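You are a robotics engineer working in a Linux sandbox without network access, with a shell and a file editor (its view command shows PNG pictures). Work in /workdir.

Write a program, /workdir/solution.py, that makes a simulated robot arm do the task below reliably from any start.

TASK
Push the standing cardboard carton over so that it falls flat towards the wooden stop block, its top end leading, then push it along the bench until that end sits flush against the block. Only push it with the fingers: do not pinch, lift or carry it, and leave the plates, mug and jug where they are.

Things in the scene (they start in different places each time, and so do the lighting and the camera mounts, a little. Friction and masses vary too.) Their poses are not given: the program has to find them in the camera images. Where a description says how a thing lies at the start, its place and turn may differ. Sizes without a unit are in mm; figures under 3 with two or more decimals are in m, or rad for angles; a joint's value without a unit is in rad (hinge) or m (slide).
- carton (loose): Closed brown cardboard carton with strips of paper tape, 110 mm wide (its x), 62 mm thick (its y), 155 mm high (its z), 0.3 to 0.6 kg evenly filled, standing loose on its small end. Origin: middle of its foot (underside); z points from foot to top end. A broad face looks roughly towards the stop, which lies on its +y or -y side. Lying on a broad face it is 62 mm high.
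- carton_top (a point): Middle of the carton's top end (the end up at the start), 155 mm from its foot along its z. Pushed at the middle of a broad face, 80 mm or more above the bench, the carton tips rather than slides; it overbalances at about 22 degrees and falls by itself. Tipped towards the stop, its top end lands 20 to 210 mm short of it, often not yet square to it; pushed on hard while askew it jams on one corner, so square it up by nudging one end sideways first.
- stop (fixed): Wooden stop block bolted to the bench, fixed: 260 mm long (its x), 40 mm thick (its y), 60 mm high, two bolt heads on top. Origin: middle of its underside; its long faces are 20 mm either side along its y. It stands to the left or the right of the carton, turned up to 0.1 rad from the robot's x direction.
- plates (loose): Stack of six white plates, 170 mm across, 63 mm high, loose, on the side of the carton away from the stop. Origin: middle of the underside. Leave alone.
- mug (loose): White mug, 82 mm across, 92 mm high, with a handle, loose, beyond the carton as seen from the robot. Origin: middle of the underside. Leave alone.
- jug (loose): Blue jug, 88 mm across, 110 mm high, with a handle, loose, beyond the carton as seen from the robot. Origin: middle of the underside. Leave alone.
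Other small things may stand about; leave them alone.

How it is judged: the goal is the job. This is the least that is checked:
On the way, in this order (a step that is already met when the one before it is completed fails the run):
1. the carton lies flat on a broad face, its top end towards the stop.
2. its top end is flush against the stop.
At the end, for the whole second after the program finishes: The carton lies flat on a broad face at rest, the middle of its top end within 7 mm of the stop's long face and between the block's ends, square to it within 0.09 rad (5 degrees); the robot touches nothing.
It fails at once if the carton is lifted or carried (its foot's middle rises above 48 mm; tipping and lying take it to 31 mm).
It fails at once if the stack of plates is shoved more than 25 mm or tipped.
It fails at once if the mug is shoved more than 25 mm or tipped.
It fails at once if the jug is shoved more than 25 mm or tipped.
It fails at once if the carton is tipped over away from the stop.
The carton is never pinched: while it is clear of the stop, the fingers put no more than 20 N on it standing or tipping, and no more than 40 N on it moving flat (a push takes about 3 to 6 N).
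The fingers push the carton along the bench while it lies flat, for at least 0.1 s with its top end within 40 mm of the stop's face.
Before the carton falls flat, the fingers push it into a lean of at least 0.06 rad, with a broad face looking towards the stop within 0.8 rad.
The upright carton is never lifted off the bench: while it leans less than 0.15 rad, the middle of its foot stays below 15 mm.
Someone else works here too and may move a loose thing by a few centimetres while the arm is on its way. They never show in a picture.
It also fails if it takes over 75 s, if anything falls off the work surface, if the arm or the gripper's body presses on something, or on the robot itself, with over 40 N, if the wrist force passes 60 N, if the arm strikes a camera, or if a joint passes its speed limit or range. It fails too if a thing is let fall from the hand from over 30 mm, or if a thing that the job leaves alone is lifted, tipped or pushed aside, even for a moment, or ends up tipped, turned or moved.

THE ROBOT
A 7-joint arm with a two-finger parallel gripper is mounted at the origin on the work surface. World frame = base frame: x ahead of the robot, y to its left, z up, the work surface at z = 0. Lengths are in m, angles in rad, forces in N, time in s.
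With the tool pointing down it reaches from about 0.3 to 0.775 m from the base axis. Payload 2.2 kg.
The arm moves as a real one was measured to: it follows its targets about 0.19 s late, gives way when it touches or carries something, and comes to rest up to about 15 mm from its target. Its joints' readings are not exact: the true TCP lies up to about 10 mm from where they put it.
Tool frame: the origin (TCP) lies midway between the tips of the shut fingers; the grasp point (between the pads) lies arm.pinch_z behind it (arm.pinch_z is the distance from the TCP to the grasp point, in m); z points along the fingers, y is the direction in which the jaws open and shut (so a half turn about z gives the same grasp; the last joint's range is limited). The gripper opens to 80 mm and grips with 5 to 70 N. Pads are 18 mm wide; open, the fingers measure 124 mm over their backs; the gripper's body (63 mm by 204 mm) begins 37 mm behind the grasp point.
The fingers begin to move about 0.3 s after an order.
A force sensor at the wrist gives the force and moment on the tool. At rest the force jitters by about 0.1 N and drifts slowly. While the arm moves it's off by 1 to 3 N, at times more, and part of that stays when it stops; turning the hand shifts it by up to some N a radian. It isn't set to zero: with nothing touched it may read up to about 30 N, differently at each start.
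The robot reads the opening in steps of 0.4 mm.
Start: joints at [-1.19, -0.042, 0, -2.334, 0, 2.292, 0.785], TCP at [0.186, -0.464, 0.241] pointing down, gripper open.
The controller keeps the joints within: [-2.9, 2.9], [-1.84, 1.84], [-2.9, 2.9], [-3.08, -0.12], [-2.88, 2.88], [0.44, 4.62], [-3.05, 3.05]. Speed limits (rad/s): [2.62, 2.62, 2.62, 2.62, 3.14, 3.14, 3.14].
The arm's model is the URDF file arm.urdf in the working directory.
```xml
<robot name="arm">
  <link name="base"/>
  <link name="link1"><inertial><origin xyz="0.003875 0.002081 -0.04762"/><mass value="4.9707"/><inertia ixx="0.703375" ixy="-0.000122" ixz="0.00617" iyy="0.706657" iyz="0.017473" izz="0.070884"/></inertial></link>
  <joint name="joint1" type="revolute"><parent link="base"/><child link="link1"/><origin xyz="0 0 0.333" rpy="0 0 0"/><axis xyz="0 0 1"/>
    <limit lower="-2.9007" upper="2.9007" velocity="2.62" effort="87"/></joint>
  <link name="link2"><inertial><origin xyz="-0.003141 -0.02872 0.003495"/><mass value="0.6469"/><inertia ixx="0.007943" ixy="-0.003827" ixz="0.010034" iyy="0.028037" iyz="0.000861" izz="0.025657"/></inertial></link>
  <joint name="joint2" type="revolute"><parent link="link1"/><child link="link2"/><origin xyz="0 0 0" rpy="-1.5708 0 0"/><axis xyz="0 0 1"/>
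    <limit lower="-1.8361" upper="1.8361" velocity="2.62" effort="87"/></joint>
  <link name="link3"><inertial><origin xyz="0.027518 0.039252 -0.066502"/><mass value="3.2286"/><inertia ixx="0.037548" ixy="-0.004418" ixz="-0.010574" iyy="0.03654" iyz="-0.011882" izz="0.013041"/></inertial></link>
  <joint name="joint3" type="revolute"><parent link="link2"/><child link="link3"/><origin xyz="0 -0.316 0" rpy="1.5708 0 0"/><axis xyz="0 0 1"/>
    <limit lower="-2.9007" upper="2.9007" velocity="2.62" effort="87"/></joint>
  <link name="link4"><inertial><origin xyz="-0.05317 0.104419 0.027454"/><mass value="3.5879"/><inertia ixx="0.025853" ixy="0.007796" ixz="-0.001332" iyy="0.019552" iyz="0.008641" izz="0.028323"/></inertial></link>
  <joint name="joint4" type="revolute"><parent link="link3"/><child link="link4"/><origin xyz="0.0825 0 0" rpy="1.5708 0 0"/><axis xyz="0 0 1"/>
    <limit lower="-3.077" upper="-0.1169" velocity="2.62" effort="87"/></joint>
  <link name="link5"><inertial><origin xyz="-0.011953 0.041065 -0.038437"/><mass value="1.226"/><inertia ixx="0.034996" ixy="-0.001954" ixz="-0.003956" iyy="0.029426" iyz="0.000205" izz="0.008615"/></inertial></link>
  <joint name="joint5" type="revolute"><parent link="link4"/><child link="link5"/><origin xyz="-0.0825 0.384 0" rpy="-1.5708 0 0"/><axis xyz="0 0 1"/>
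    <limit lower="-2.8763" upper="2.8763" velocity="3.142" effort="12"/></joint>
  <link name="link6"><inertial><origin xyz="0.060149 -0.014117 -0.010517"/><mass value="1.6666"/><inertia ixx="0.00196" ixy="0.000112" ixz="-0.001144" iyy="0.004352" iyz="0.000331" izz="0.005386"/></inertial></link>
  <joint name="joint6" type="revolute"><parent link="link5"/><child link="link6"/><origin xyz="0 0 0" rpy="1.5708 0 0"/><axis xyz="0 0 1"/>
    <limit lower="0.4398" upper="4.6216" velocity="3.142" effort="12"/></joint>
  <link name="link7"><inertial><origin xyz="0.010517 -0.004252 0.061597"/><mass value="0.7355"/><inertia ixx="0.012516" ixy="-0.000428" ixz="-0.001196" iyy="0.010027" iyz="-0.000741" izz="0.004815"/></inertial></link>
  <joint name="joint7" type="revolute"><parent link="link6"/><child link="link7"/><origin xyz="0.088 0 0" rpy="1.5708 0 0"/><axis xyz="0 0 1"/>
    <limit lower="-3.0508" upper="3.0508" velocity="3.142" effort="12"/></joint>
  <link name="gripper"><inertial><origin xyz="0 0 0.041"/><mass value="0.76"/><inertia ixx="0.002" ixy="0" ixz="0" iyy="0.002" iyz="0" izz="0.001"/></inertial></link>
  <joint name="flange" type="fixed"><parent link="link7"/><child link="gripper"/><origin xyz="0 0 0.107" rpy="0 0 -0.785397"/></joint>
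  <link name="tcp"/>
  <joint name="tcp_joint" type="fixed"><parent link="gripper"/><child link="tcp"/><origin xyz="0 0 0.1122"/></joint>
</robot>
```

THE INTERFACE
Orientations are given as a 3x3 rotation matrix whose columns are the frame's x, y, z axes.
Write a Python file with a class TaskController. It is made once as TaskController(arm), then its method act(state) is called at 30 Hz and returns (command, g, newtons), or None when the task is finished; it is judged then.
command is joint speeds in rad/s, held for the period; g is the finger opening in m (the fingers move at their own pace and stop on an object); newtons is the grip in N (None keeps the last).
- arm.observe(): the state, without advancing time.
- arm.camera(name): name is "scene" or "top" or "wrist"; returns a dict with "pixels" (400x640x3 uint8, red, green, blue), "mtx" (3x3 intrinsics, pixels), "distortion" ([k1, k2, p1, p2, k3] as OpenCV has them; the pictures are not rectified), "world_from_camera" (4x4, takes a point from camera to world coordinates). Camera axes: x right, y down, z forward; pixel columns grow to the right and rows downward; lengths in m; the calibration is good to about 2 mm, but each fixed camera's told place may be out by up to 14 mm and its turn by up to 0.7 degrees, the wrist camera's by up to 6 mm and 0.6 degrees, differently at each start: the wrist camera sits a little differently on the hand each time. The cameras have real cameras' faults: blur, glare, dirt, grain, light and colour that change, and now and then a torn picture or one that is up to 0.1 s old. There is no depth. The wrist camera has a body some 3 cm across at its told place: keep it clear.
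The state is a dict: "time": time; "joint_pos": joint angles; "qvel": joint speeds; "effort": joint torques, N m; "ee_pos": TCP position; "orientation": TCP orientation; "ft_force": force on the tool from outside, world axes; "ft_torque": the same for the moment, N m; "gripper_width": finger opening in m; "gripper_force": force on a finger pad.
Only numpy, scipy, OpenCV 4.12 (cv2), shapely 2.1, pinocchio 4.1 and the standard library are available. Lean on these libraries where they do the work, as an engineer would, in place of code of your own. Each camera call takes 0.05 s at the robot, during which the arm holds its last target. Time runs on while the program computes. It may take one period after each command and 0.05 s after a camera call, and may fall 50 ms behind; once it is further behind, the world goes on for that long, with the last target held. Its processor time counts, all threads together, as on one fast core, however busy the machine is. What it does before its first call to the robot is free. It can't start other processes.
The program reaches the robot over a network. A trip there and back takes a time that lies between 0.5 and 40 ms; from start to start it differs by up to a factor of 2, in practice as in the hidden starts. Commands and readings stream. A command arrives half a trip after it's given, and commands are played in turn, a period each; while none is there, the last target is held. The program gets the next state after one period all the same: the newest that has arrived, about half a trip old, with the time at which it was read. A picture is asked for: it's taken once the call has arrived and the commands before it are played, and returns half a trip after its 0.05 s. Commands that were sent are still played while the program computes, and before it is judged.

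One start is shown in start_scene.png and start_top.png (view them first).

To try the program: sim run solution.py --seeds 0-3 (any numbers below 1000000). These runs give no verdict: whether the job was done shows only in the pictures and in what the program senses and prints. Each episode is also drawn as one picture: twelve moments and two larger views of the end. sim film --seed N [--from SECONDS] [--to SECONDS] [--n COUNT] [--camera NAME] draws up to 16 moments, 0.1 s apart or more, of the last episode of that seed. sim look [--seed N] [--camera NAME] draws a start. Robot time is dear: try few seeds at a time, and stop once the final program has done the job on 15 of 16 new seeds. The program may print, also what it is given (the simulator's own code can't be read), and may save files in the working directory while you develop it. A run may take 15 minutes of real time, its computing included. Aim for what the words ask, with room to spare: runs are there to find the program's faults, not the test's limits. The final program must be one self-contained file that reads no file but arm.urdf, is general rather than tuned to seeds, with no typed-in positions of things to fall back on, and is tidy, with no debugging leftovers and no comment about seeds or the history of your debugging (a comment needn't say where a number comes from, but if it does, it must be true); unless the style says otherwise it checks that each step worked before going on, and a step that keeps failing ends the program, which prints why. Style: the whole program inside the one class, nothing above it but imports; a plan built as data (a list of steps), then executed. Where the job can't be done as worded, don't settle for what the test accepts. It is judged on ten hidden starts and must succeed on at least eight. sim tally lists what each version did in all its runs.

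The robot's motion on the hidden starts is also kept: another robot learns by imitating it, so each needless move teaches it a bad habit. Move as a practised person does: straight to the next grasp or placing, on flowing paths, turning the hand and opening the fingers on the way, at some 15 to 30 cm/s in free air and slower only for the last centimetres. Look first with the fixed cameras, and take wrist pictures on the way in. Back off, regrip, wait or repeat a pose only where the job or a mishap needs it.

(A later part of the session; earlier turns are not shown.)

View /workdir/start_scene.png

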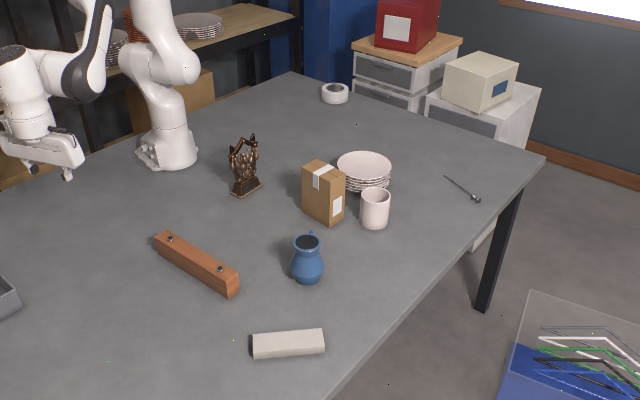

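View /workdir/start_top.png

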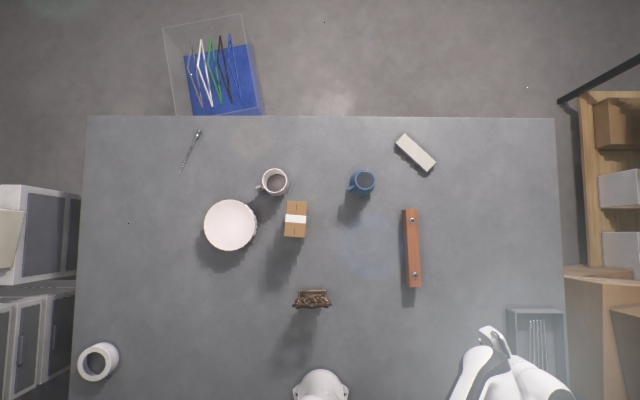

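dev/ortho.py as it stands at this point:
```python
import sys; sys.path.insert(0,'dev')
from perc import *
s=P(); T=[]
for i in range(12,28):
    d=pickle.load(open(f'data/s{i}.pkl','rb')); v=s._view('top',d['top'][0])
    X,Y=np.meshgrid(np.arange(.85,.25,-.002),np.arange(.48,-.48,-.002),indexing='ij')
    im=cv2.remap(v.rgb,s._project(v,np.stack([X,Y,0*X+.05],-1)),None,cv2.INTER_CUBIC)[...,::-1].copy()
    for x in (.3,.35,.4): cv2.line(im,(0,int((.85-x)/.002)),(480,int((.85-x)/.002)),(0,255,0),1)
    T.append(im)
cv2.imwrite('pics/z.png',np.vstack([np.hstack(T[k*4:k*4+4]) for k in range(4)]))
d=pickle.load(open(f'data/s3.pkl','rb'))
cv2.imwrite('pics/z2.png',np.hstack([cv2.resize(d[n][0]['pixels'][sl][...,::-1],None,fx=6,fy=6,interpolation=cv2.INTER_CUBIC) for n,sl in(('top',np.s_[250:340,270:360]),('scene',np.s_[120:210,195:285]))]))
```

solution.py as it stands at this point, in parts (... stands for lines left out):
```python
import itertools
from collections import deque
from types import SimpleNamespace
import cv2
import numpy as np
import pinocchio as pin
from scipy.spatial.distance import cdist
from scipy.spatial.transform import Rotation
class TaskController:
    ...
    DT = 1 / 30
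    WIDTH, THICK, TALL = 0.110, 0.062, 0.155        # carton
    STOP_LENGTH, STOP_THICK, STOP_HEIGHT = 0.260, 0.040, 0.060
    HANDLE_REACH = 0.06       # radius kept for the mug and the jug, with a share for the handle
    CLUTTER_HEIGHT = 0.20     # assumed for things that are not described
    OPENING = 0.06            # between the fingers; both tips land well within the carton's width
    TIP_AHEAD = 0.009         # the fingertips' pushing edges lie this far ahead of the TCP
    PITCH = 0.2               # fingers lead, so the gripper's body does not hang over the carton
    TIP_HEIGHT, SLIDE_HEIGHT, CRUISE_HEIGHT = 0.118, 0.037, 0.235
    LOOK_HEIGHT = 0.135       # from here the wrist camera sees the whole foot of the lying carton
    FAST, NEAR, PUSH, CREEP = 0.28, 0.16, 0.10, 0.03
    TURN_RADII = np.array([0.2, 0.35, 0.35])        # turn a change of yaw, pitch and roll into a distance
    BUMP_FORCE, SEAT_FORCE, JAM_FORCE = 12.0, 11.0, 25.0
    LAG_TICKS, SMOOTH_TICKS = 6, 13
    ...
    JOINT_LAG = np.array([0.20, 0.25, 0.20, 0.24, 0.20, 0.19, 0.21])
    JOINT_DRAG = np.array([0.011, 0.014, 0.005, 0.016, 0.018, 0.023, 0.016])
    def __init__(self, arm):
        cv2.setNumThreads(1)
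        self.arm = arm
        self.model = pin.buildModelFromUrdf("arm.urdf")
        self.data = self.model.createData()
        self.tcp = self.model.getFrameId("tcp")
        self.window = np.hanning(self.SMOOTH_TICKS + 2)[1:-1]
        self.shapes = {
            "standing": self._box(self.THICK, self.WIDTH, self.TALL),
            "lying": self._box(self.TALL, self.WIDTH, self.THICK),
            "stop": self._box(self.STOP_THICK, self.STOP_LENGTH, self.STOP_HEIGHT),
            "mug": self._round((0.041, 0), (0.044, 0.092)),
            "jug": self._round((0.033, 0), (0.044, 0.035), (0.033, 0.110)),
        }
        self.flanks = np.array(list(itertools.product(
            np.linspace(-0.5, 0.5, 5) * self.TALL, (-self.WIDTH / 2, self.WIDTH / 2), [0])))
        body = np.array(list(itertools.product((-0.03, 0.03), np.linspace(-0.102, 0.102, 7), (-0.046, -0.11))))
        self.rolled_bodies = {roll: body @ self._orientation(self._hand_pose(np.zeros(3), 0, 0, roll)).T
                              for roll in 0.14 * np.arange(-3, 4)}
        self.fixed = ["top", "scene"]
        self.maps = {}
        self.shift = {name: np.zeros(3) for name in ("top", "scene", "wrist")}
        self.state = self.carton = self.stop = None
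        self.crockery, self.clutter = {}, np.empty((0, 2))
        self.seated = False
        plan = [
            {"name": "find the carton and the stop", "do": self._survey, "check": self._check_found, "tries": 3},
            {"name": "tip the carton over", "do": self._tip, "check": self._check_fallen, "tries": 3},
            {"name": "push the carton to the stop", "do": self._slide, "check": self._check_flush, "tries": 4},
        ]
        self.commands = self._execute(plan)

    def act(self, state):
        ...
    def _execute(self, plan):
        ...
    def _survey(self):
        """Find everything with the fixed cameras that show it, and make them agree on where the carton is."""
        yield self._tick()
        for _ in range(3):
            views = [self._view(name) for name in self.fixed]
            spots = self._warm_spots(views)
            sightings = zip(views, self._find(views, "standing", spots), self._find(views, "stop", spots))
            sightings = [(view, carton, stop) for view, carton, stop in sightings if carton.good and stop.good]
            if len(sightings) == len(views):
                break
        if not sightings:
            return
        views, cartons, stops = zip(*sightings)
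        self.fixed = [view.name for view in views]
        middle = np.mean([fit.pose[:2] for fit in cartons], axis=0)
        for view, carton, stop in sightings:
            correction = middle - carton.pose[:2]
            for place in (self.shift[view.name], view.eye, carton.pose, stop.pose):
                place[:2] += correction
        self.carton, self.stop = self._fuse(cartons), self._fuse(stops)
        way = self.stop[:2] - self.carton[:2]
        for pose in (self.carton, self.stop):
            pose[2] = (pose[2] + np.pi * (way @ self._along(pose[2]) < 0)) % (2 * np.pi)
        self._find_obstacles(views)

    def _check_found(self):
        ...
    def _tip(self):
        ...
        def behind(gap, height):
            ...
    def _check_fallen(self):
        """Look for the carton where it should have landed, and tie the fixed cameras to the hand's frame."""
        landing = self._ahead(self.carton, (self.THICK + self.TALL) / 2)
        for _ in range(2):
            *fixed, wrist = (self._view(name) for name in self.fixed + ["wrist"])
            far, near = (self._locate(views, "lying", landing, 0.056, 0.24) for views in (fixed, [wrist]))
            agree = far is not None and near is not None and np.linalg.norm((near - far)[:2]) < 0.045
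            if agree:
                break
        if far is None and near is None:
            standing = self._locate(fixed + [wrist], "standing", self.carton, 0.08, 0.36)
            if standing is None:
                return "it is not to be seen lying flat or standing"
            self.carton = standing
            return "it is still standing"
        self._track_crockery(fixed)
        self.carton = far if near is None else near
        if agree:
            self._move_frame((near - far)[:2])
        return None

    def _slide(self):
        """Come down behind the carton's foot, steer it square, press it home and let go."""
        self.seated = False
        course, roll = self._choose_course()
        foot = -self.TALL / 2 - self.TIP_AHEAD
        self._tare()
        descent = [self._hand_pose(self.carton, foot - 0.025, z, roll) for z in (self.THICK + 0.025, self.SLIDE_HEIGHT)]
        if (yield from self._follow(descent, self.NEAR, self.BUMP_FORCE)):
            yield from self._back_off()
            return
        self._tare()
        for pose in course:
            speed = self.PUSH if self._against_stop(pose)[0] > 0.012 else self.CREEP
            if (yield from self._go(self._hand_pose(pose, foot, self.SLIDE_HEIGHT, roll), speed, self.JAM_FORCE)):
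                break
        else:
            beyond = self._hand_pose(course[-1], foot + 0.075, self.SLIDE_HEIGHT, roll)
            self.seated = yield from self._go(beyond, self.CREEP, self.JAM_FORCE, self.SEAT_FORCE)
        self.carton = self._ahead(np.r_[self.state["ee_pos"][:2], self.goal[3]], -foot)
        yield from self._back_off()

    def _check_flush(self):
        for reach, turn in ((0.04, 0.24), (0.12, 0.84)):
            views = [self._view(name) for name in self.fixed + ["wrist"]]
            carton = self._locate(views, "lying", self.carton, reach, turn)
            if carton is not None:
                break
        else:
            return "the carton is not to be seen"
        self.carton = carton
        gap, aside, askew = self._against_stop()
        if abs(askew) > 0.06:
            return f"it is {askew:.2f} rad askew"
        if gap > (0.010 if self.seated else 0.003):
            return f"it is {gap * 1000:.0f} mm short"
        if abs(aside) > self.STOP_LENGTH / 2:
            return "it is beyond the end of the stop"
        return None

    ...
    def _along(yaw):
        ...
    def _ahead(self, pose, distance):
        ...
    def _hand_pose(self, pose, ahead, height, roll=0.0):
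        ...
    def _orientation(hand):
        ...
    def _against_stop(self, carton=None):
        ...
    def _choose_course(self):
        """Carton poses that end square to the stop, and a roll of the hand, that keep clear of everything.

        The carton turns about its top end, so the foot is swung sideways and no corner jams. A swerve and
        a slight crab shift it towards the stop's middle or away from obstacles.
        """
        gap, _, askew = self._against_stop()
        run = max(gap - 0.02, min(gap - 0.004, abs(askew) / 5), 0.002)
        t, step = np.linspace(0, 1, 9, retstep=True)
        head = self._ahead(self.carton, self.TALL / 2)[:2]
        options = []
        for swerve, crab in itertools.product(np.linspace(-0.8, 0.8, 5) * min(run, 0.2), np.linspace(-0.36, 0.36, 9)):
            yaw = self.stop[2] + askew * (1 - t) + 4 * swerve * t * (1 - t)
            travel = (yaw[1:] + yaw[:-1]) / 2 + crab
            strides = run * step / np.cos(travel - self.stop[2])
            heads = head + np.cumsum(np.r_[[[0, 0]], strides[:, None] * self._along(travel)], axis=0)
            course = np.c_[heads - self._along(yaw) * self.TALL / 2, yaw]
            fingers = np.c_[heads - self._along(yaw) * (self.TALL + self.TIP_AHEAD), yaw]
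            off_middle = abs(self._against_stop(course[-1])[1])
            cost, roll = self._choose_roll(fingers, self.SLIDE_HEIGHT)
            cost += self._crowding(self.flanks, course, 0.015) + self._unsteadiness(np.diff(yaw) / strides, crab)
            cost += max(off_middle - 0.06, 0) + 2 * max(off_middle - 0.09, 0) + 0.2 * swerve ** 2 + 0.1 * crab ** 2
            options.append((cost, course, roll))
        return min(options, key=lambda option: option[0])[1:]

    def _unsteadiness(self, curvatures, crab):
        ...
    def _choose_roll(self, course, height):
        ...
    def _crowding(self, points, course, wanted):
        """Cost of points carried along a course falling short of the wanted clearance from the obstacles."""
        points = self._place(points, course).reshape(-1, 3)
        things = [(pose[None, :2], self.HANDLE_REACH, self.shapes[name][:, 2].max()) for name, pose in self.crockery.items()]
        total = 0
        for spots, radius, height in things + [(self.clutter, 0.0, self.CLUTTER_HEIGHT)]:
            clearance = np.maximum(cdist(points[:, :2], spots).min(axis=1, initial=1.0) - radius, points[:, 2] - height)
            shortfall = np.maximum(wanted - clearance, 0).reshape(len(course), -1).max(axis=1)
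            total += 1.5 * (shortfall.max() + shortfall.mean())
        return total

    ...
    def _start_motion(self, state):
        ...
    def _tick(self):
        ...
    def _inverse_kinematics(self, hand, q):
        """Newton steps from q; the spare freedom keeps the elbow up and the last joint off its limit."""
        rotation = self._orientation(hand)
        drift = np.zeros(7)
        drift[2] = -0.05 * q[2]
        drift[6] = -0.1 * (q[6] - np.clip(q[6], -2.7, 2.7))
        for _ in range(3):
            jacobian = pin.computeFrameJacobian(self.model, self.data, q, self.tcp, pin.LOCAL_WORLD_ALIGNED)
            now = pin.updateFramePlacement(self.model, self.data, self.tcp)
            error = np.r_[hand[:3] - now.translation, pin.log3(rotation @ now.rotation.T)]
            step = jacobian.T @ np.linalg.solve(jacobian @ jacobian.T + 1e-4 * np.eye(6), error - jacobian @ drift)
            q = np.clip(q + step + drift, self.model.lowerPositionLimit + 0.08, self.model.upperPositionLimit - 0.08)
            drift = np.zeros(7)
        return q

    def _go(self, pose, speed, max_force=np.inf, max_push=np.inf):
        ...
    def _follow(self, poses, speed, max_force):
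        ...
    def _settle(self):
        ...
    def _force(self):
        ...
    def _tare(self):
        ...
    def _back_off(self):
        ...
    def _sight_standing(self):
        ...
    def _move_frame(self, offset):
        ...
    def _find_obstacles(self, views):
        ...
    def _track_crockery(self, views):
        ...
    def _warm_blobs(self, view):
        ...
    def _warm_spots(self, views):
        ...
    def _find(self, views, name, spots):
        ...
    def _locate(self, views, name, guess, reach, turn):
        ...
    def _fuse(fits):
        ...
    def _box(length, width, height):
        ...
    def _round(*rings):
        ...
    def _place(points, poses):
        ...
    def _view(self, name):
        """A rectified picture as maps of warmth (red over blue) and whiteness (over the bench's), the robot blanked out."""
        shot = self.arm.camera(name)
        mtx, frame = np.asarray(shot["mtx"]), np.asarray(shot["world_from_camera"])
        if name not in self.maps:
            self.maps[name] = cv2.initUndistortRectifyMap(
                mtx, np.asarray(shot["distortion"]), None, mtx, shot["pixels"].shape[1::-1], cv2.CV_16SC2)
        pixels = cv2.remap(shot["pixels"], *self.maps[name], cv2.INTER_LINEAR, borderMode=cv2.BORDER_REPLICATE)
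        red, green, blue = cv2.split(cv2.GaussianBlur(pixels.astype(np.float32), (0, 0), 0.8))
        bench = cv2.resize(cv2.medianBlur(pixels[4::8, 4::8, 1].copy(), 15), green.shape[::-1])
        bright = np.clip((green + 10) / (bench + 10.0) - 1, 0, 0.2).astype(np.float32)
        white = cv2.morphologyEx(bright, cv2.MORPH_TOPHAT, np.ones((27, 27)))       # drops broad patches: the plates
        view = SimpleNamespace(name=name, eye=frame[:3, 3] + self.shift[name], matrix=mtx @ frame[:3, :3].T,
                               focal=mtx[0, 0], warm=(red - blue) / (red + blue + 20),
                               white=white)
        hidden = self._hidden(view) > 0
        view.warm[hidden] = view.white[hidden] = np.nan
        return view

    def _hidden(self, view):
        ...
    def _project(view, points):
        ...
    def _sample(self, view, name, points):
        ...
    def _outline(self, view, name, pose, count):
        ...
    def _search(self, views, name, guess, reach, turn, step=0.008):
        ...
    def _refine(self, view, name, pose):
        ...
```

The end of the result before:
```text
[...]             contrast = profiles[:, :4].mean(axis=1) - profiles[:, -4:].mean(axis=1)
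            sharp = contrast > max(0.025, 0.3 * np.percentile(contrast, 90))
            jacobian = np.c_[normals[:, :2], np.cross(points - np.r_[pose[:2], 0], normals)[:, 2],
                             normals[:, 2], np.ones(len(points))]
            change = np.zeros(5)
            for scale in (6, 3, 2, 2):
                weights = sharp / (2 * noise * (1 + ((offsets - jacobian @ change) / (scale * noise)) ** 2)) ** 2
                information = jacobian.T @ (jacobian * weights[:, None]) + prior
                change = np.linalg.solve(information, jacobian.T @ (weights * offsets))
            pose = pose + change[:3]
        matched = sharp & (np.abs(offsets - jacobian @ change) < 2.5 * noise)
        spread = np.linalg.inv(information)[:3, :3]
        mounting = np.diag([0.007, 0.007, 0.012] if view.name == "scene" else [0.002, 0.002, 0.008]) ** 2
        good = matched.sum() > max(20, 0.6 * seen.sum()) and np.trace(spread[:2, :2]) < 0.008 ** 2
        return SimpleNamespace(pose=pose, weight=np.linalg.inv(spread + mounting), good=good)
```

```bash
cd /workdir; python - <<'E'
s=open('solution.py').read()
def rep(a,b):
    global s
    assert s.count(a)==1,a
    s=s.replace(a,b)
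rep('''        for _ in range(2):
            *fixed''','''        for _ in range(3):
            *fixed''')
rep('''            agree = far is not None and near is not None and np.linalg.norm((near - far)[:2]) < 0.045
            if agree:''','''            self.tied = far is not None and near is not None and np.linalg.norm((near - far)[:2]) < 0.045
            if self.tied:''')
rep("        if agree:\n","        if self.tied:\n")
rep('''        self.seated = False
        plan''','''        self.tied = False         # whether the fixed cameras have been matched to the wrist camera
        self.seated = False       # whether the last push ended by pressing on the stop
        plan''')
rep('''        if gap > (0.010 if self.seated else 0.003):
''','''        doubt = 0.008 if self.tied else 0.025       # a gap this small may be the cameras' error
        if gap > doubt or (gap > 0 and not self.seated):
''')
rep('''    def _check_flush(self):
''','''    def _check_flush(self):
        """The carton must have been felt to meet the stop, and be seen square to it and close."""
''')
rep('''        if gap > doubt or (gap > 0 and not self.seated):
            return f"it is {gap * 1000:.0f} mm short"
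''','''        if gap > doubt:
            return f"it is {gap * 1000:.0f} mm short"
        if not self.seated:
            return "it was not felt to meet the stop"
''')
rep('''        things = [(pose[None, :2], self.HANDLE_REACH, self.shapes[name][:, 2].max()) for name, pose in self.crockery.items()]
''','''        things = [(pose[None, :2], self.HANDLE_REACH, self.shapes[name][:, 2].max())
                  for name, pose in self.crockery.items()]
''')
rep("of warmth (red over blue) and whiteness (over the bench's), the robot blanked out","of warmth (red over blue) and whiteness, with the robot blanked out")
rep('''warm=(red - blue) / (red + blue + 20),
                               white=white)''','''warm=(red - blue) / (red + blue + 20), white=white)''')
rep("a slight crab shift","a sideways crab shift")
open('solution.py','w').write(s)
E
sed -n '/def _choose_course/,/def _inverse/p' solution.py; awk 'length>120' solution.py; sim run solution.py --seeds 200-207
```

```text
    def _choose_course(self):
        """Carton poses that end square to the stop, and a roll of the hand, that keep clear of everything.

        The carton turns about its top end, so the foot is swung sideways and no corner jams. A swerve and
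        a sideways crab shift it towards the stop's middle or away from obstacles.
        """
        gap, _, askew = self._against_stop()
        run = max(gap - 0.02, min(gap - 0.004, abs(askew) / 5), 0.002)
        t, step = np.linspace(0, 1, 9, retstep=True)
        head = self._ahead(self.carton, self.TALL / 2)[:2]
        options = []
        for swerve, crab in itertools.product(np.linspace(-0.8, 0.8, 5) * min(run, 0.2), np.linspace(-0.36, 0.36, 9)):
            yaw = self.stop[2] + askew * (1 - t) + 4 * swerve * t * (1 - t)
            travel = (yaw[1:] + yaw[:-1]) / 2 + crab
            strides = run * step / np.cos(travel - self.stop[2])
            heads = head + np.cumsum(np.r_[[[0, 0]], strides[:, None] * self._along(travel)], axis=0)
            course = np.c_[heads - self._along(yaw) * self.TALL / 2, yaw]
            fingers = np.c_[heads - self._along(yaw) * (self.TALL + self.TIP_AHEAD), yaw]
            off_middle = abs(self._against_stop(course[-1])[1])
            cost, roll = self._choose_roll(fingers, self.SLIDE_HEIGHT)
            cost += self._crowding(self.flanks, course, 0.015) + self._unsteadiness(np.diff(yaw) / strides, crab)
            cost += max(off_middle - 0.06, 0) + 2 * max(off_middle - 0.09, 0) + 0.2 * swerve ** 2 + 0.1 * crab ** 2
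            options.append((cost, course, roll))
        return min(options, key=lambda option: option[0])[1:]

    def _unsteadiness(self, curvatures, crab):
        """Cost of steering that the fingertips cannot hold: the push must pass between them and must not slip."""
        off_centre = np.abs(curvatures * self.WIDTH ** 2 / 4 + np.tan(crab) * self.TALL / 2)
        sideways = np.abs(np.tan(crab) - curvatures * self.TALL / 2)
        return np.mean(20 * np.maximum(off_centre - 0.033, 0) + np.maximum(sideways - 0.6, 0))

    def _choose_roll(self, course, height):
        """Cost and roll that best keep the gripper's long body off the obstacles as the TCP follows a course."""
        return min((0.01 * abs(roll) + self._crowding(body + [0, 0, height], course, 0.025), roll)
                   for roll, body in self.rolled_bodies.items())

    def _crowding(self, points, course, wanted):
        """Cost of points carried along a course falling short of the wanted clearance from the obstacles."""
        points = self._place(points, course).reshape(-1, 3)
        things = [(pose[None, :2], self.HANDLE_REACH, self.shapes[name][:, 2].max())
                  for name, pose in self.crockery.items()]
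        total = 0
        for spots, radius, height in things + [(self.clutter, 0.0, self.CLUTTER_HEIGHT)]:
            clearance = np.maximum(cdist(points[:, :2], spots).min(axis=1, initial=1.0) - radius, points[:, 2] - height)
            shortfall = np.maximum(wanted - clearance, 0).reshape(len(course), -1).max(axis=1)
            total += 1.5 * (shortfall.max() + shortfall.mean())
        return total

    # ------------------------------------------------------------------ motion

    def _start_motion(self, state):
        self.q_sent = np.array(state["joint_pos"])
        self.q_trim, self.q_lead = np.zeros(7), np.zeros(7)
        self.q_wanted = deque([self.q_sent] * (self.LAG_TICKS + 3), self.LAG_TICKS + 3)
        backwards = np.asarray(state["orientation"])[:, 0]
        self.goal = np.r_[state["ee_pos"], np.arctan2(backwards[1], backwards[0]) + np.pi, 0, 0]
        self.trail = deque([self.goal] * self.SMOOTH_TICKS, self.SMOOTH_TICKS)
        self.forces = deque(maxlen=3)
        self.force_zero = np.array(state["ft_force"])

    def _tick(self):
        """One command: follow the running mean of the goals, which rounds every corner, start and stop."""
        self.trail.append(self.goal)
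        q = self._inverse_kinematics(np.average(self.trail, axis=0, weights=self.window), self.q_wanted[-1])
        rate = (q - self.q_wanted[-1]) / self.DT
        lead = (self.JOINT_LAG - self.LAG_TICKS * self.DT) * rate + self.JOINT_DRAG * np.tanh(rate / 0.04)
        self.q_lead += 0.5 * (lead - self.q_lead)
        if np.linalg.norm(self._force()) < 5:
            # Trim out only such error as no lag within two periods of the usual one explains.
            due, now = np.array(self.q_wanted)[:5], self.state["joint_pos"]
            error = np.clip(now, due.min(axis=0), due.max(axis=0)) - now
            self.q_trim = np.clip(self.q_trim + 1.5 * self.DT * error, -0.025, 0.025)
        self.q_wanted.append(q)
        speeds = np.clip((q + self.q_lead + self.q_trim - self.q_sent) / self.DT, -1.8, 1.8)
        self.q_sent = self.q_sent + speeds * self.DT
        return speeds, self.OPENING, None

    def _inverse_kinematics(self, hand, q):
seed 200: ran (12.44 s, 0.61 s of it while the program computed)
  peaks (forces smoothed over 0.04 s; joint_speed as a share of its limit): {'wrist_N': 12.39, 'joint_speed': 0.26}
  printed:
    Done: gap -0.2 mm, -61 mm off the stop's middle, 0.022 rad off square.
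seed 201: ran (12.65 s, 0.17 s of it while the program computed)
  peaks (forces smoothed over 0.04 s; joint_speed as a share of its limit): {'wrist_N': 12.71, 'joint_speed': 0.26}
  printed:
    Done: gap -0.7 mm, -69 mm off the stop's middle, 0.011 rad off square.
seed 202: ran (13.3 s, 0.19 s of it while the program computed)
  peaks (forces smoothed over 0.04 s; joint_speed as a share of its limit): {'wrist_N': 13.81, 'joint_speed': 0.53}
  printed:
    Done: gap 3.2 mm, -8 mm off the stop's middle, -0.013 rad off square.
seed 203: ran (11.82 s, 0.12 s of it while the program computed)
  peaks (forces smoothed over 0.04 s; joint_speed as a share of its limit): {'wrist_N': 13.18, 'joint_speed': 0.29}; upsets: ['carton was moved 23 mm at 2.9 s']
  printed:
    Done: gap 2.2 mm, -6 mm off the stop's middle, 0.007 rad off square.
seed 204: ran (10.91 s, 0.28 s of it while the program computed)
  peaks (forces smoothed over 0.04 s; joint_speed as a share of its limit): {'wrist_N': 12.57, 'joint_speed': 0.23}
  printed:
    Done: gap -0.1 mm, 1 mm off the stop's middle, 0.029 rad off square.
seed 205: ran (11.39 s, 0.25 s of it while the program computed)
  peaks (forces smoothed over 0.04 s; joint_speed as a share of its limit): {'wrist_N': 15.58, 'joint_speed': 0.23}; upsets: ['carton was moved 21 mm at 2.7 s']
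  printed:
    Done: gap 1.5 mm, -49 mm off the stop's middle, 0.007 rad off square.
seed 206: ran (12.75 s, 0.23 s of it while the program computed)
  peaks (forces smoothed over 0.04 s; joint_speed as a share of its limit): {'wrist_N': 14.34, 'joint_speed': 0.25}; upsets: ['carton was moved 22 mm at 3.6 s']
  printed:
    Done: gap -1.7 mm, -54 mm off the stop's middle, 0.005 rad off square.
seed 207: ran (13.51 s, 0.3 s of it while the program computed)
  peaks (forces smoothed over 0.04 s; joint_speed as a share of its limit): {'wrist_N': 16.23, 'joint_speed': 0.22}; upsets: ['carton was moved 16 mm at 2.5 s']
  printed:
    Done: gap -0.4 mm, -3 mm off the stop's middle, -0.013 rad off square.
seed 200 drawn, picture: /workdir/pics/film_66_200.png
seed 201 drawn, picture: /workdir/pics/film_66_201.png
seed 202 drawn, picture: /workdir/pics/film_66_202.png
seed 203 drawn, picture: /workdir/pics/film_66_203.png
seed 204 drawn, picture: /workdir/pics/film_66_204.png
seed 205 drawn, picture: /workdir/pics/film_66_205.png
seed 206 drawn, picture: /workdir/pics/film_66_206.png
seed 207 drawn, picture: /workdir/pics/film_66_207.png
8 run
```

```bash
cd /workdir; cat > dev/sheet.py <<'E'
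import sys,cv2,numpy as np
T=[]
for f in sys.argv[1:]:
    im=cv2.imread(f); a=im[0:225,0:300].mean(2); b=im[450:675,900:1200].mean(2)
    o=np.dstack([b,b,a])[65:205,50:220]; o=cv2.resize((o*110/np.median(o)).clip(0,255).astype(np.uint8),(486,400),interpolation=cv2.INTER_CUBIC)
    t=im[675:,600:][140:340,170:430].astype(float); t=cv2.resize((t*115/np.median(t)).clip(0,255).astype(np.uint8),(520,400),interpolation=cv2.INTER_CUBIC)
    r=np.hstack([o,t]); cv2.putText(r,f[-7:-4],(5,25),0,.8,(0,255,255),2); T.append(r)
T+=[T[0]*0]*(len(T)%2)
cv2.imwrite('pics/z.png',np.vstack([np.hstack(T[i:i+2]) for i in range(0,len(T),2)]))
E
python dev/sheet.py pics/film_66_20?.png
```

View /workdir/pics/z.png

View /workdir/pics/film_66_202.png

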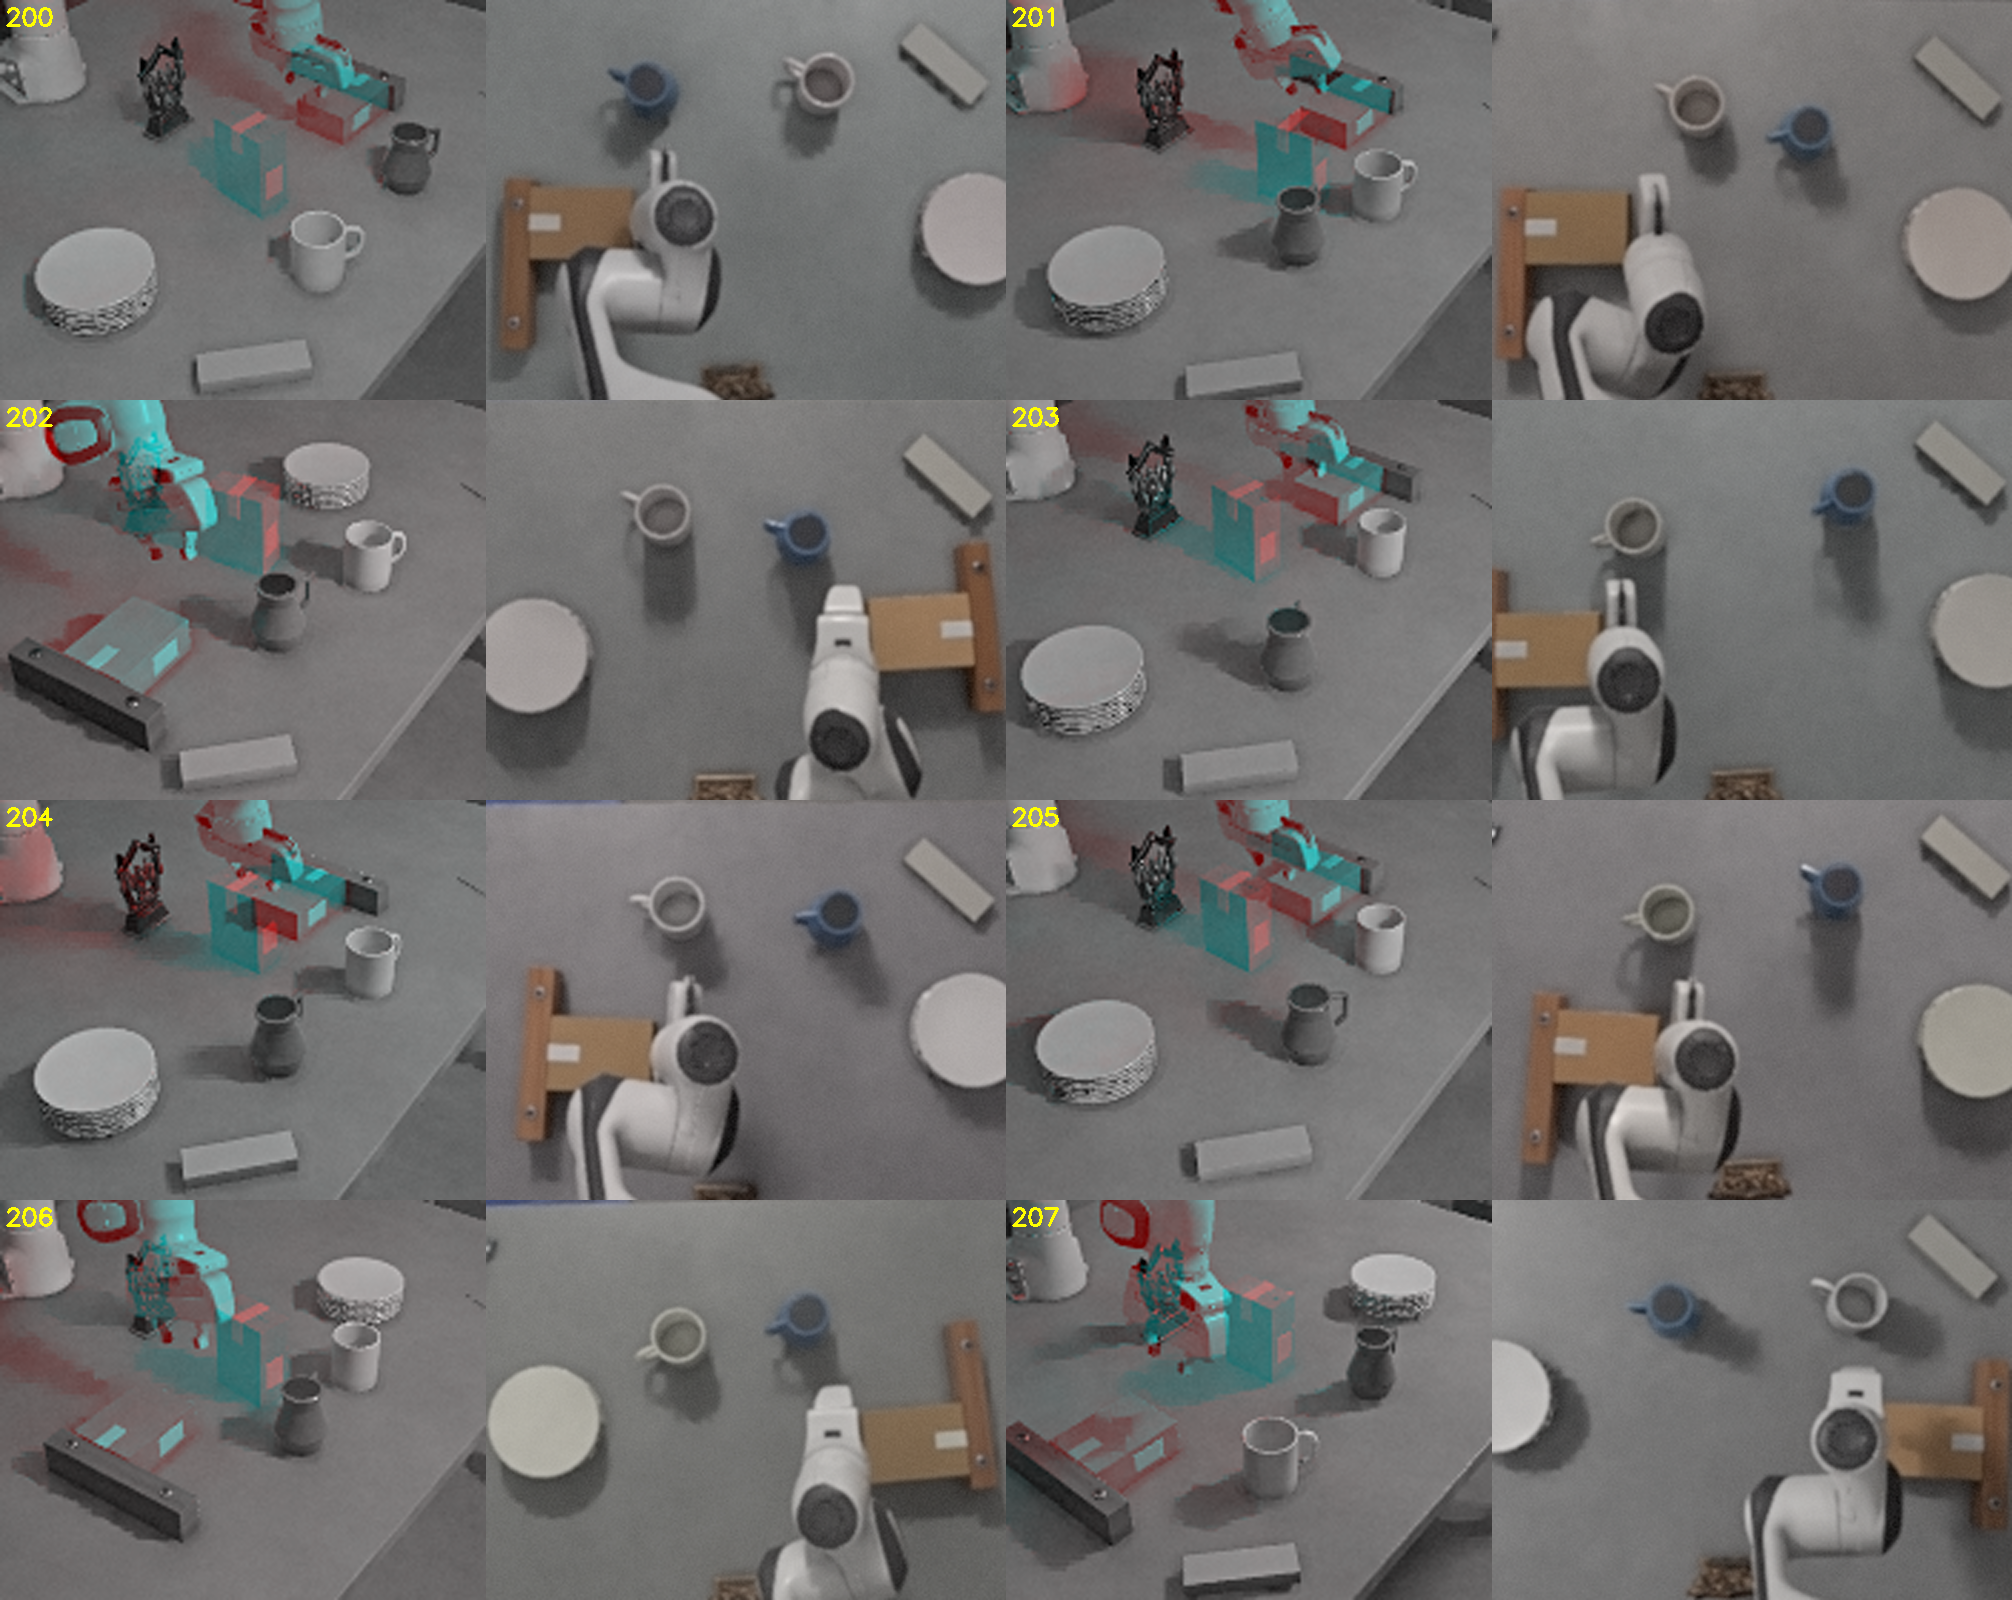

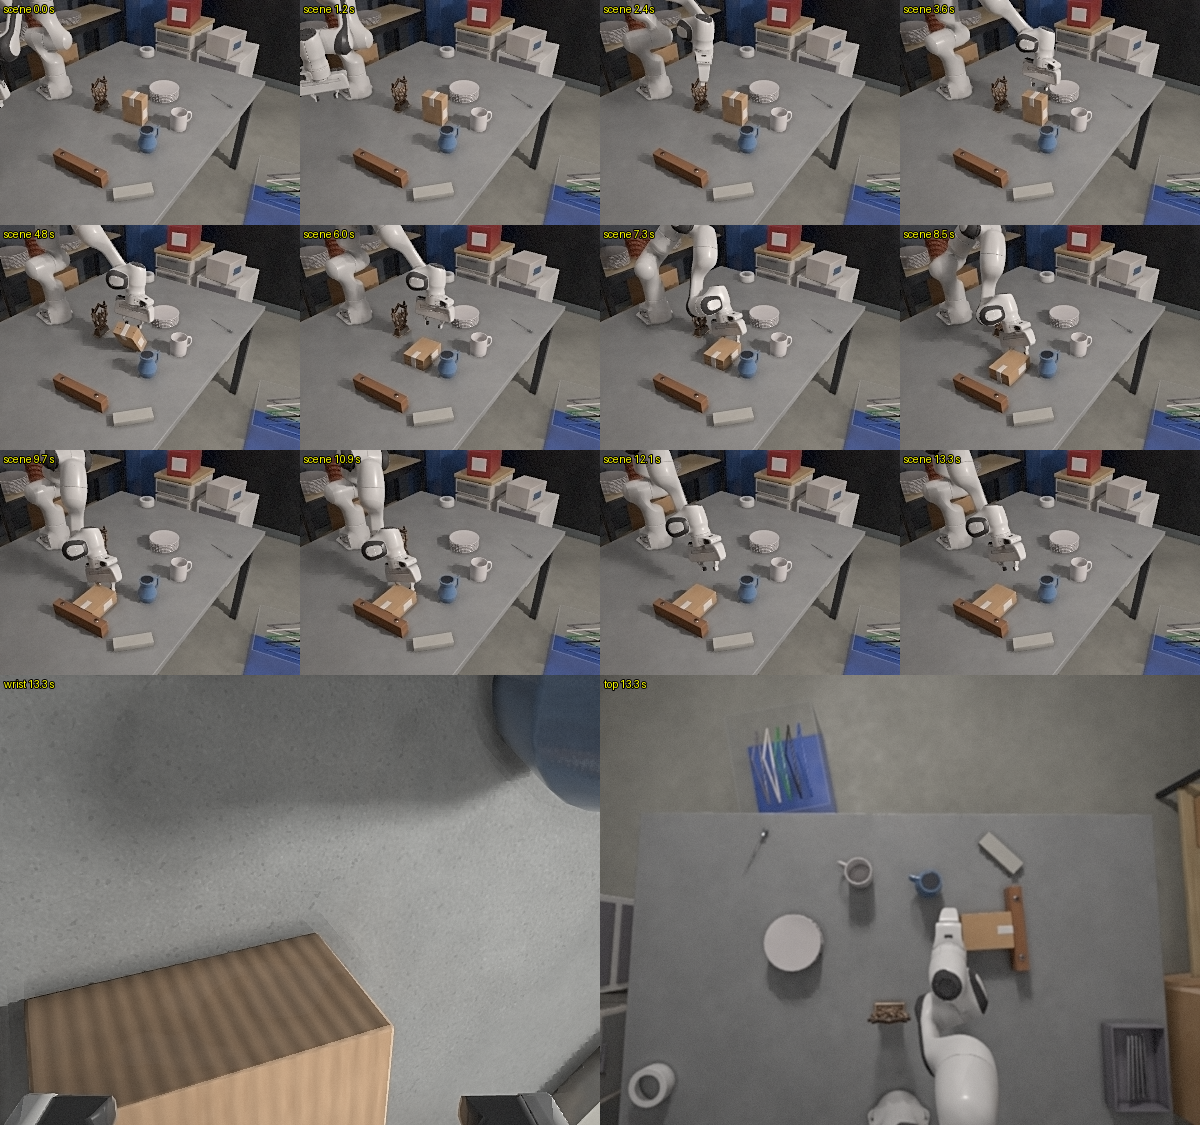

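```bash
cd /workdir; cat > dev/wristclear.py <<'E'
import sys,pickle; sys.path.insert(0,'.')
import numpy as np, pinocchio as pin
from solution import TaskController as C
np.set_printoptions(precision=2,suppress=True,linewidth=200)
d=pickle.load(open('data/s3.pkl','rb')); sh=d['scene'][0]; T=sh['world_from_camera']
def ray(u): return T[:3,:3]@np.linalg.solve(sh['mtx'],[*u,1])
e=T[:3,3]; r=ray((195+(805-540)/6,120+395/6)); b=e-r*e[2]/r[2]
for u in((775,80),(833,55)):
    r=ray((195+(u[0]-540)/6,120+u[1]/6)); p=e+r*(b[0]-e[0])/r[0]; print('trophy base',b,'top',p*1000)
class A: pass
for side,y0 in((4.712,.05),(1.571,-.05)):
 for x in(.52,.6):
  for roll in(0,.28,.42):
    c=C(A()); c.state=d['state']; c._start_motion(d['state']); c.forces.append(c.force_zero); Q=[]
    sg=1 if side>3 else -1
    for pose,v in(([x,y0+sg*.1,.235,side,.2,0],.28),([x,y0,.135,side,.2,0],.16),([x,y0,.087,side,.2,sg*roll],.16),([x,y0,.037,side,.2,sg*roll],.16),([x,y0-sg*.2,.037,side,.2,sg*roll],.1)):
        for _ in c._go(np.array(pose),v): Q.append(c.q_wanted[-1])
    Q=np.array(Q); pin.forwardKinematics(c.model,c.data,Q[-50])
    print(side,x,roll,'vmax',abs(np.diff(Q,axis=0)).max(0)*30,'q',Q[-1],'wrist',c.data.oMi[6].translation,'link5 bulge',c.data.oMi[5].act(np.array([0,.08,0])))
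E
python dev/wristclear.py
sed -i 's/drift\[2\] = -0.05 \* q\[2\]/drift[4] = -0.05 * q[4]/' solution.py; echo; python dev/wristclear.py | tail -12;  sed -i 's/drift\[4\] = -0.05 \* q\[4\]/drift[2] = -0.00 * q[2]/' solution.py; echo; python dev/wristclear.py | tail -12
```

```text
trophy base [0.32 0.01 0.  ] top [321.17  18.96 178.96]
trophy base [0.32 0.01 0.  ] top [321.17  58.2  175.61]
4.712 0.52 0 vmax [0.58 0.49 0.3  0.57 0.33 0.33 0.63] q [-0.2   0.48 -0.04 -2.26 -0.47  2.74 -0.58] wrist [0.44 0.04 0.26] link5 bulge [0.4  0.11 0.25]
4.712 0.52 0.28 vmax [0.58 0.49 0.53 0.57 1.1  0.77 1.09] q [-0.23  0.49 -0.13 -2.31 -1.16  3.1   0.06] wrist [0.42 0.   0.25] link5 bulge [0.35 0.04 0.22]
4.712 0.52 0.42 vmax [0.58 0.49 0.67 0.57 1.77 0.69 1.82] q [-0.25  0.53 -0.12 -2.15 -2.12  3.15  1.03] wrist [ 0.44 -0.01  0.26] link5 bulge [ 0.37 -0.02  0.23]
4.712 0.6 0 vmax [0.53 0.53 0.26 0.7  0.3  0.32 0.54] q [-0.18  0.63 -0.01 -1.97 -0.37  2.6  -0.65] wrist [0.52 0.04 0.26] link5 bulge [0.49 0.11 0.24]
4.712 0.6 0.28 vmax [0.53 0.53 0.4  0.7  0.61 0.8  0.68] q [-0.23  0.61 -0.04 -2.11 -0.75  3.   -0.29] wrist [0.48 0.02 0.24] link5 bulge [0.43 0.07 0.21]
4.712 0.6 0.42 vmax [0.54 0.53 0.69 0.7  0.94 0.72 1.07] q [-0.13  0.64 -0.21 -2.07 -1.26  3.19  0.25] wrist [ 0.48 -0.    0.23] link5 bulge [0.41 0.03 0.2 ]
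1.571 0.52 0 vmax [0.43 0.41 0.26 0.37 0.16 0.35 0.72] q [ 0.12  0.48  0.11 -2.26  0.4   2.76  2.21] wrist [ 0.44 -0.04  0.26] link5 bulge [0.47 0.03 0.27]
1.571 0.52 0.28 vmax [0.43 0.5  0.44 0.37 0.97 0.79 0.99] q [ 0.12  0.5   0.23 -2.33  1.03  3.14  1.61] wrist [ 0.41 -0.01  0.24] link5 bulge [0.47 0.04 0.27]
1.571 0.52 0.42 vmax [0.69 0.67 0.88 0.47 1.67 0.71 1.8 ] q [ 0.19  0.54  0.18 -2.13  2.18  3.18  0.44] wrist [0.45 0.01 0.26] link5 bulge [ 0.52 -0.02  0.29]
1.571 0.6 0 vmax [0.42 0.43 0.26 0.57 0.11 0.31 0.71] q [ 0.11  0.63  0.08 -1.97  0.3   2.62  2.27] wrist [ 0.52 -0.05  0.26] link5 bulge [0.54 0.02 0.27]
1.571 0.6 0.28 vmax [0.42 0.43 0.28 0.57 0.51 0.81 0.71] q [ 0.15  0.61  0.12 -2.13  0.61  3.03  1.96] wrist [ 0.47 -0.03  0.23] link5 bulge [0.51 0.04 0.26]
1.571 0.6 0.42 vmax [0.52 0.48 0.65 0.57 0.72 0.73 0.87] q [-0.01  0.65  0.34 -2.14  0.91  3.26  1.6 ] wrist [ 0.46 -0.01  0.22] link5 bulge [0.51 0.04 0.26]

4.712 0.52 0 vmax [0.48 0.59 0.42 0.58 0.57 0.31 0.63] q [-0.05  0.48 -0.18 -2.27 -0.32  2.77 -0.69] wrist [0.45 0.03 0.26] link5 bulge [0.4  0.09 0.25]
4.712 0.52 0.28 vmax [0.65 0.59 0.79 0.58 1.07 0.73 1.06] q [ 0.09  0.51 -0.36 -2.42 -0.38  3.22 -0.57] wrist [ 0.42 -0.    0.25] link5 bulge [0.35 0.03 0.22]
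4.712 0.52 0.42 vmax [0.72 0.59 0.87 0.58 1.55 0.67 1.6 ] q [-0.47  0.52  0.09 -2.19 -2.    3.06  0.85] wrist [ 0.44 -0.01  0.26] link5 bulge [ 0.37 -0.02  0.23]
4.712 0.6 0 vmax [0.48 0.61 0.34 0.72 0.53 0.32 0.55] q [-0.04  0.63 -0.15 -1.98 -0.22  2.63 -0.75] wrist [0.52 0.04 0.26] link5 bulge [0.49 0.11 0.25]
4.712 0.6 0.28 vmax [0.59 0.61 0.71 0.72 0.53 0.79 0.63] q [ 0.04  0.62 -0.25 -2.16 -0.2   3.07 -0.7 ] wrist [0.48 0.02 0.24] link5 bulge [0.43 0.08 0.21]
4.712 0.6 0.42 vmax [0.94 0.61 1.08 0.72 0.69 0.73 0.9 ] q [ 0.07  0.65 -0.31 -2.22 -0.28  3.29 -0.59] wrist [0.46 0.01 0.22] link5 bulge [0.4  0.05 0.19]
1.571 0.52 0 vmax [0.26 0.42 0.3  0.36 0.24 0.36 0.72] q [-0.24  0.52  0.42 -2.28 -0.02  2.79  2.5 ] wrist [ 0.43 -0.06  0.25] link5 bulge [0.45 0.01 0.27]
1.571 0.52 0.28 vmax [0.37 0.47 0.35 0.36 0.28 0.88 0.72] q [-0.13  0.51  0.34 -2.43  0.1   3.23  2.37] wrist [ 0.38 -0.05  0.23] link5 bulge [0.4  0.03 0.25]
1.571 0.52 0.42 vmax [0.45 0.47 0.44 0.36 0.28 0.83 0.72] q [-0.16  0.56  0.41 -2.48  0.24  3.46  2.21] wrist [ 0.36 -0.04  0.21] link5 bulge [0.38 0.03 0.24]
1.571 0.6 0 vmax [0.31 0.46 0.3  0.57 0.12 0.32 0.71] q [-0.17  0.67  0.35 -1.98 -0.04  2.64  2.49] wrist [ 0.51 -0.07  0.25] link5 bulge [0.52 0.01 0.27]
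1.571 0.6 0.28 vmax [0.31 0.46 0.3  0.57 0.12 0.85 0.71] q [-0.1   0.63  0.29 -2.17  0.02  3.07  2.42] wrist [ 0.46 -0.06  0.22] link5 bulge [0.47 0.02 0.24]
1.571 0.6 0.42 vmax [0.35 0.46 0.3  0.57 0.12 0.78 0.71] q [-0.07  0.65  0.28 -2.23  0.11  3.29  2.32] wrist [ 0.43 -0.05  0.2 ] link5 bulge [0.45 0.03 0.23]

4.712 0.52 0 vmax [0.46 0.59 0.33 0.58 0.58 0.31 0.63] q [-0.57  0.51  0.32 -2.22 -0.79  2.64 -0.37] wrist [0.45 0.02 0.26] link5 bulge [0.4  0.08 0.25]
4.712 0.52 0.28 vmax [0.46 0.59 0.5  0.58 1.2  0.69 1.13] q [-0.47  0.5   0.1  -2.28 -1.33  3.01  0.17] wrist [ 0.43 -0.    0.25] link5 bulge [0.36 0.02 0.23]
4.712 0.52 0.42 vmax [0.46 0.59 0.47 0.58 1.52 0.63 1.49] q [-0.43  0.52  0.05 -2.19 -2.02  3.08  0.87] wrist [ 0.44 -0.01  0.25] link5 bulge [ 0.36 -0.02  0.22]
4.712 0.6 0 vmax [0.41 0.64 0.32 0.72 0.55 0.29 0.55] q [-0.56  0.68  0.39 -1.93 -0.76  2.49 -0.42] wrist [0.53 0.03 0.26] link5 bulge [0.48 0.09 0.25]
4.712 0.6 0.28 vmax [0.41 0.64 0.41 0.72 0.79 0.72 0.79] q [-0.52  0.63  0.24 -2.06 -1.09  2.87 -0.06] wrist [0.49 0.   0.25] link5 bulge [0.43 0.04 0.22]
4.712 0.6 0.42 vmax [0.41 0.64 0.48 0.72 1.07 0.66 1.1 ] q [-0.4   0.64  0.07 -2.04 -1.48  3.05  0.37] wrist [ 0.49 -0.01  0.24] link5 bulge [0.42 0.01 0.21]
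1.571 0.52 0 vmax [0.26 0.42 0.31 0.36 0.2  0.37 0.72] q [-0.23  0.52  0.42 -2.28 -0.01  2.79  2.5 ] wrist [ 0.43 -0.06  0.25] link5 bulge [0.45 0.02 0.27]
1.571 0.52 0.28 vmax [0.38 0.48 0.31 0.36 0.29 0.87 0.72] q [-0.1   0.51  0.36 -2.42  0.36  3.22  2.16] wrist [ 0.38 -0.04  0.23] link5 bulge [0.41 0.03 0.25]
1.571 0.52 0.42 vmax [0.54 0.53 0.56 0.36 0.39 0.83 0.72] q [-0.27  0.61  0.6  -2.44  0.63  3.48  1.83] wrist [ 0.36 -0.02  0.21] link5 bulge [0.4  0.04 0.25]
1.571 0.6 0 vmax [0.33 0.46 0.3  0.57 0.12 0.32 0.71] q [-0.2   0.67  0.38 -1.98 -0.08  2.64  2.52] wrist [ 0.51 -0.07  0.25] link5 bulge [0.52 0.01 0.27]
1.571 0.6 0.28 vmax [0.33 0.46 0.3  0.57 0.11 0.85 0.71] q [-0.09  0.63  0.28 -2.17  0.06  3.07  2.38] wrist [ 0.46 -0.05  0.22] link5 bulge [0.47 0.02 0.24]
1.571 0.6 0.42 vmax [0.35 0.46 0.3  0.57 0.12 0.78 0.71] q [-0.07  0.65  0.31 -2.22  0.26  3.29  2.18] wrist [ 0.44 -0.04  0.21] link5 bulge [0.46 0.03 0.23]
```

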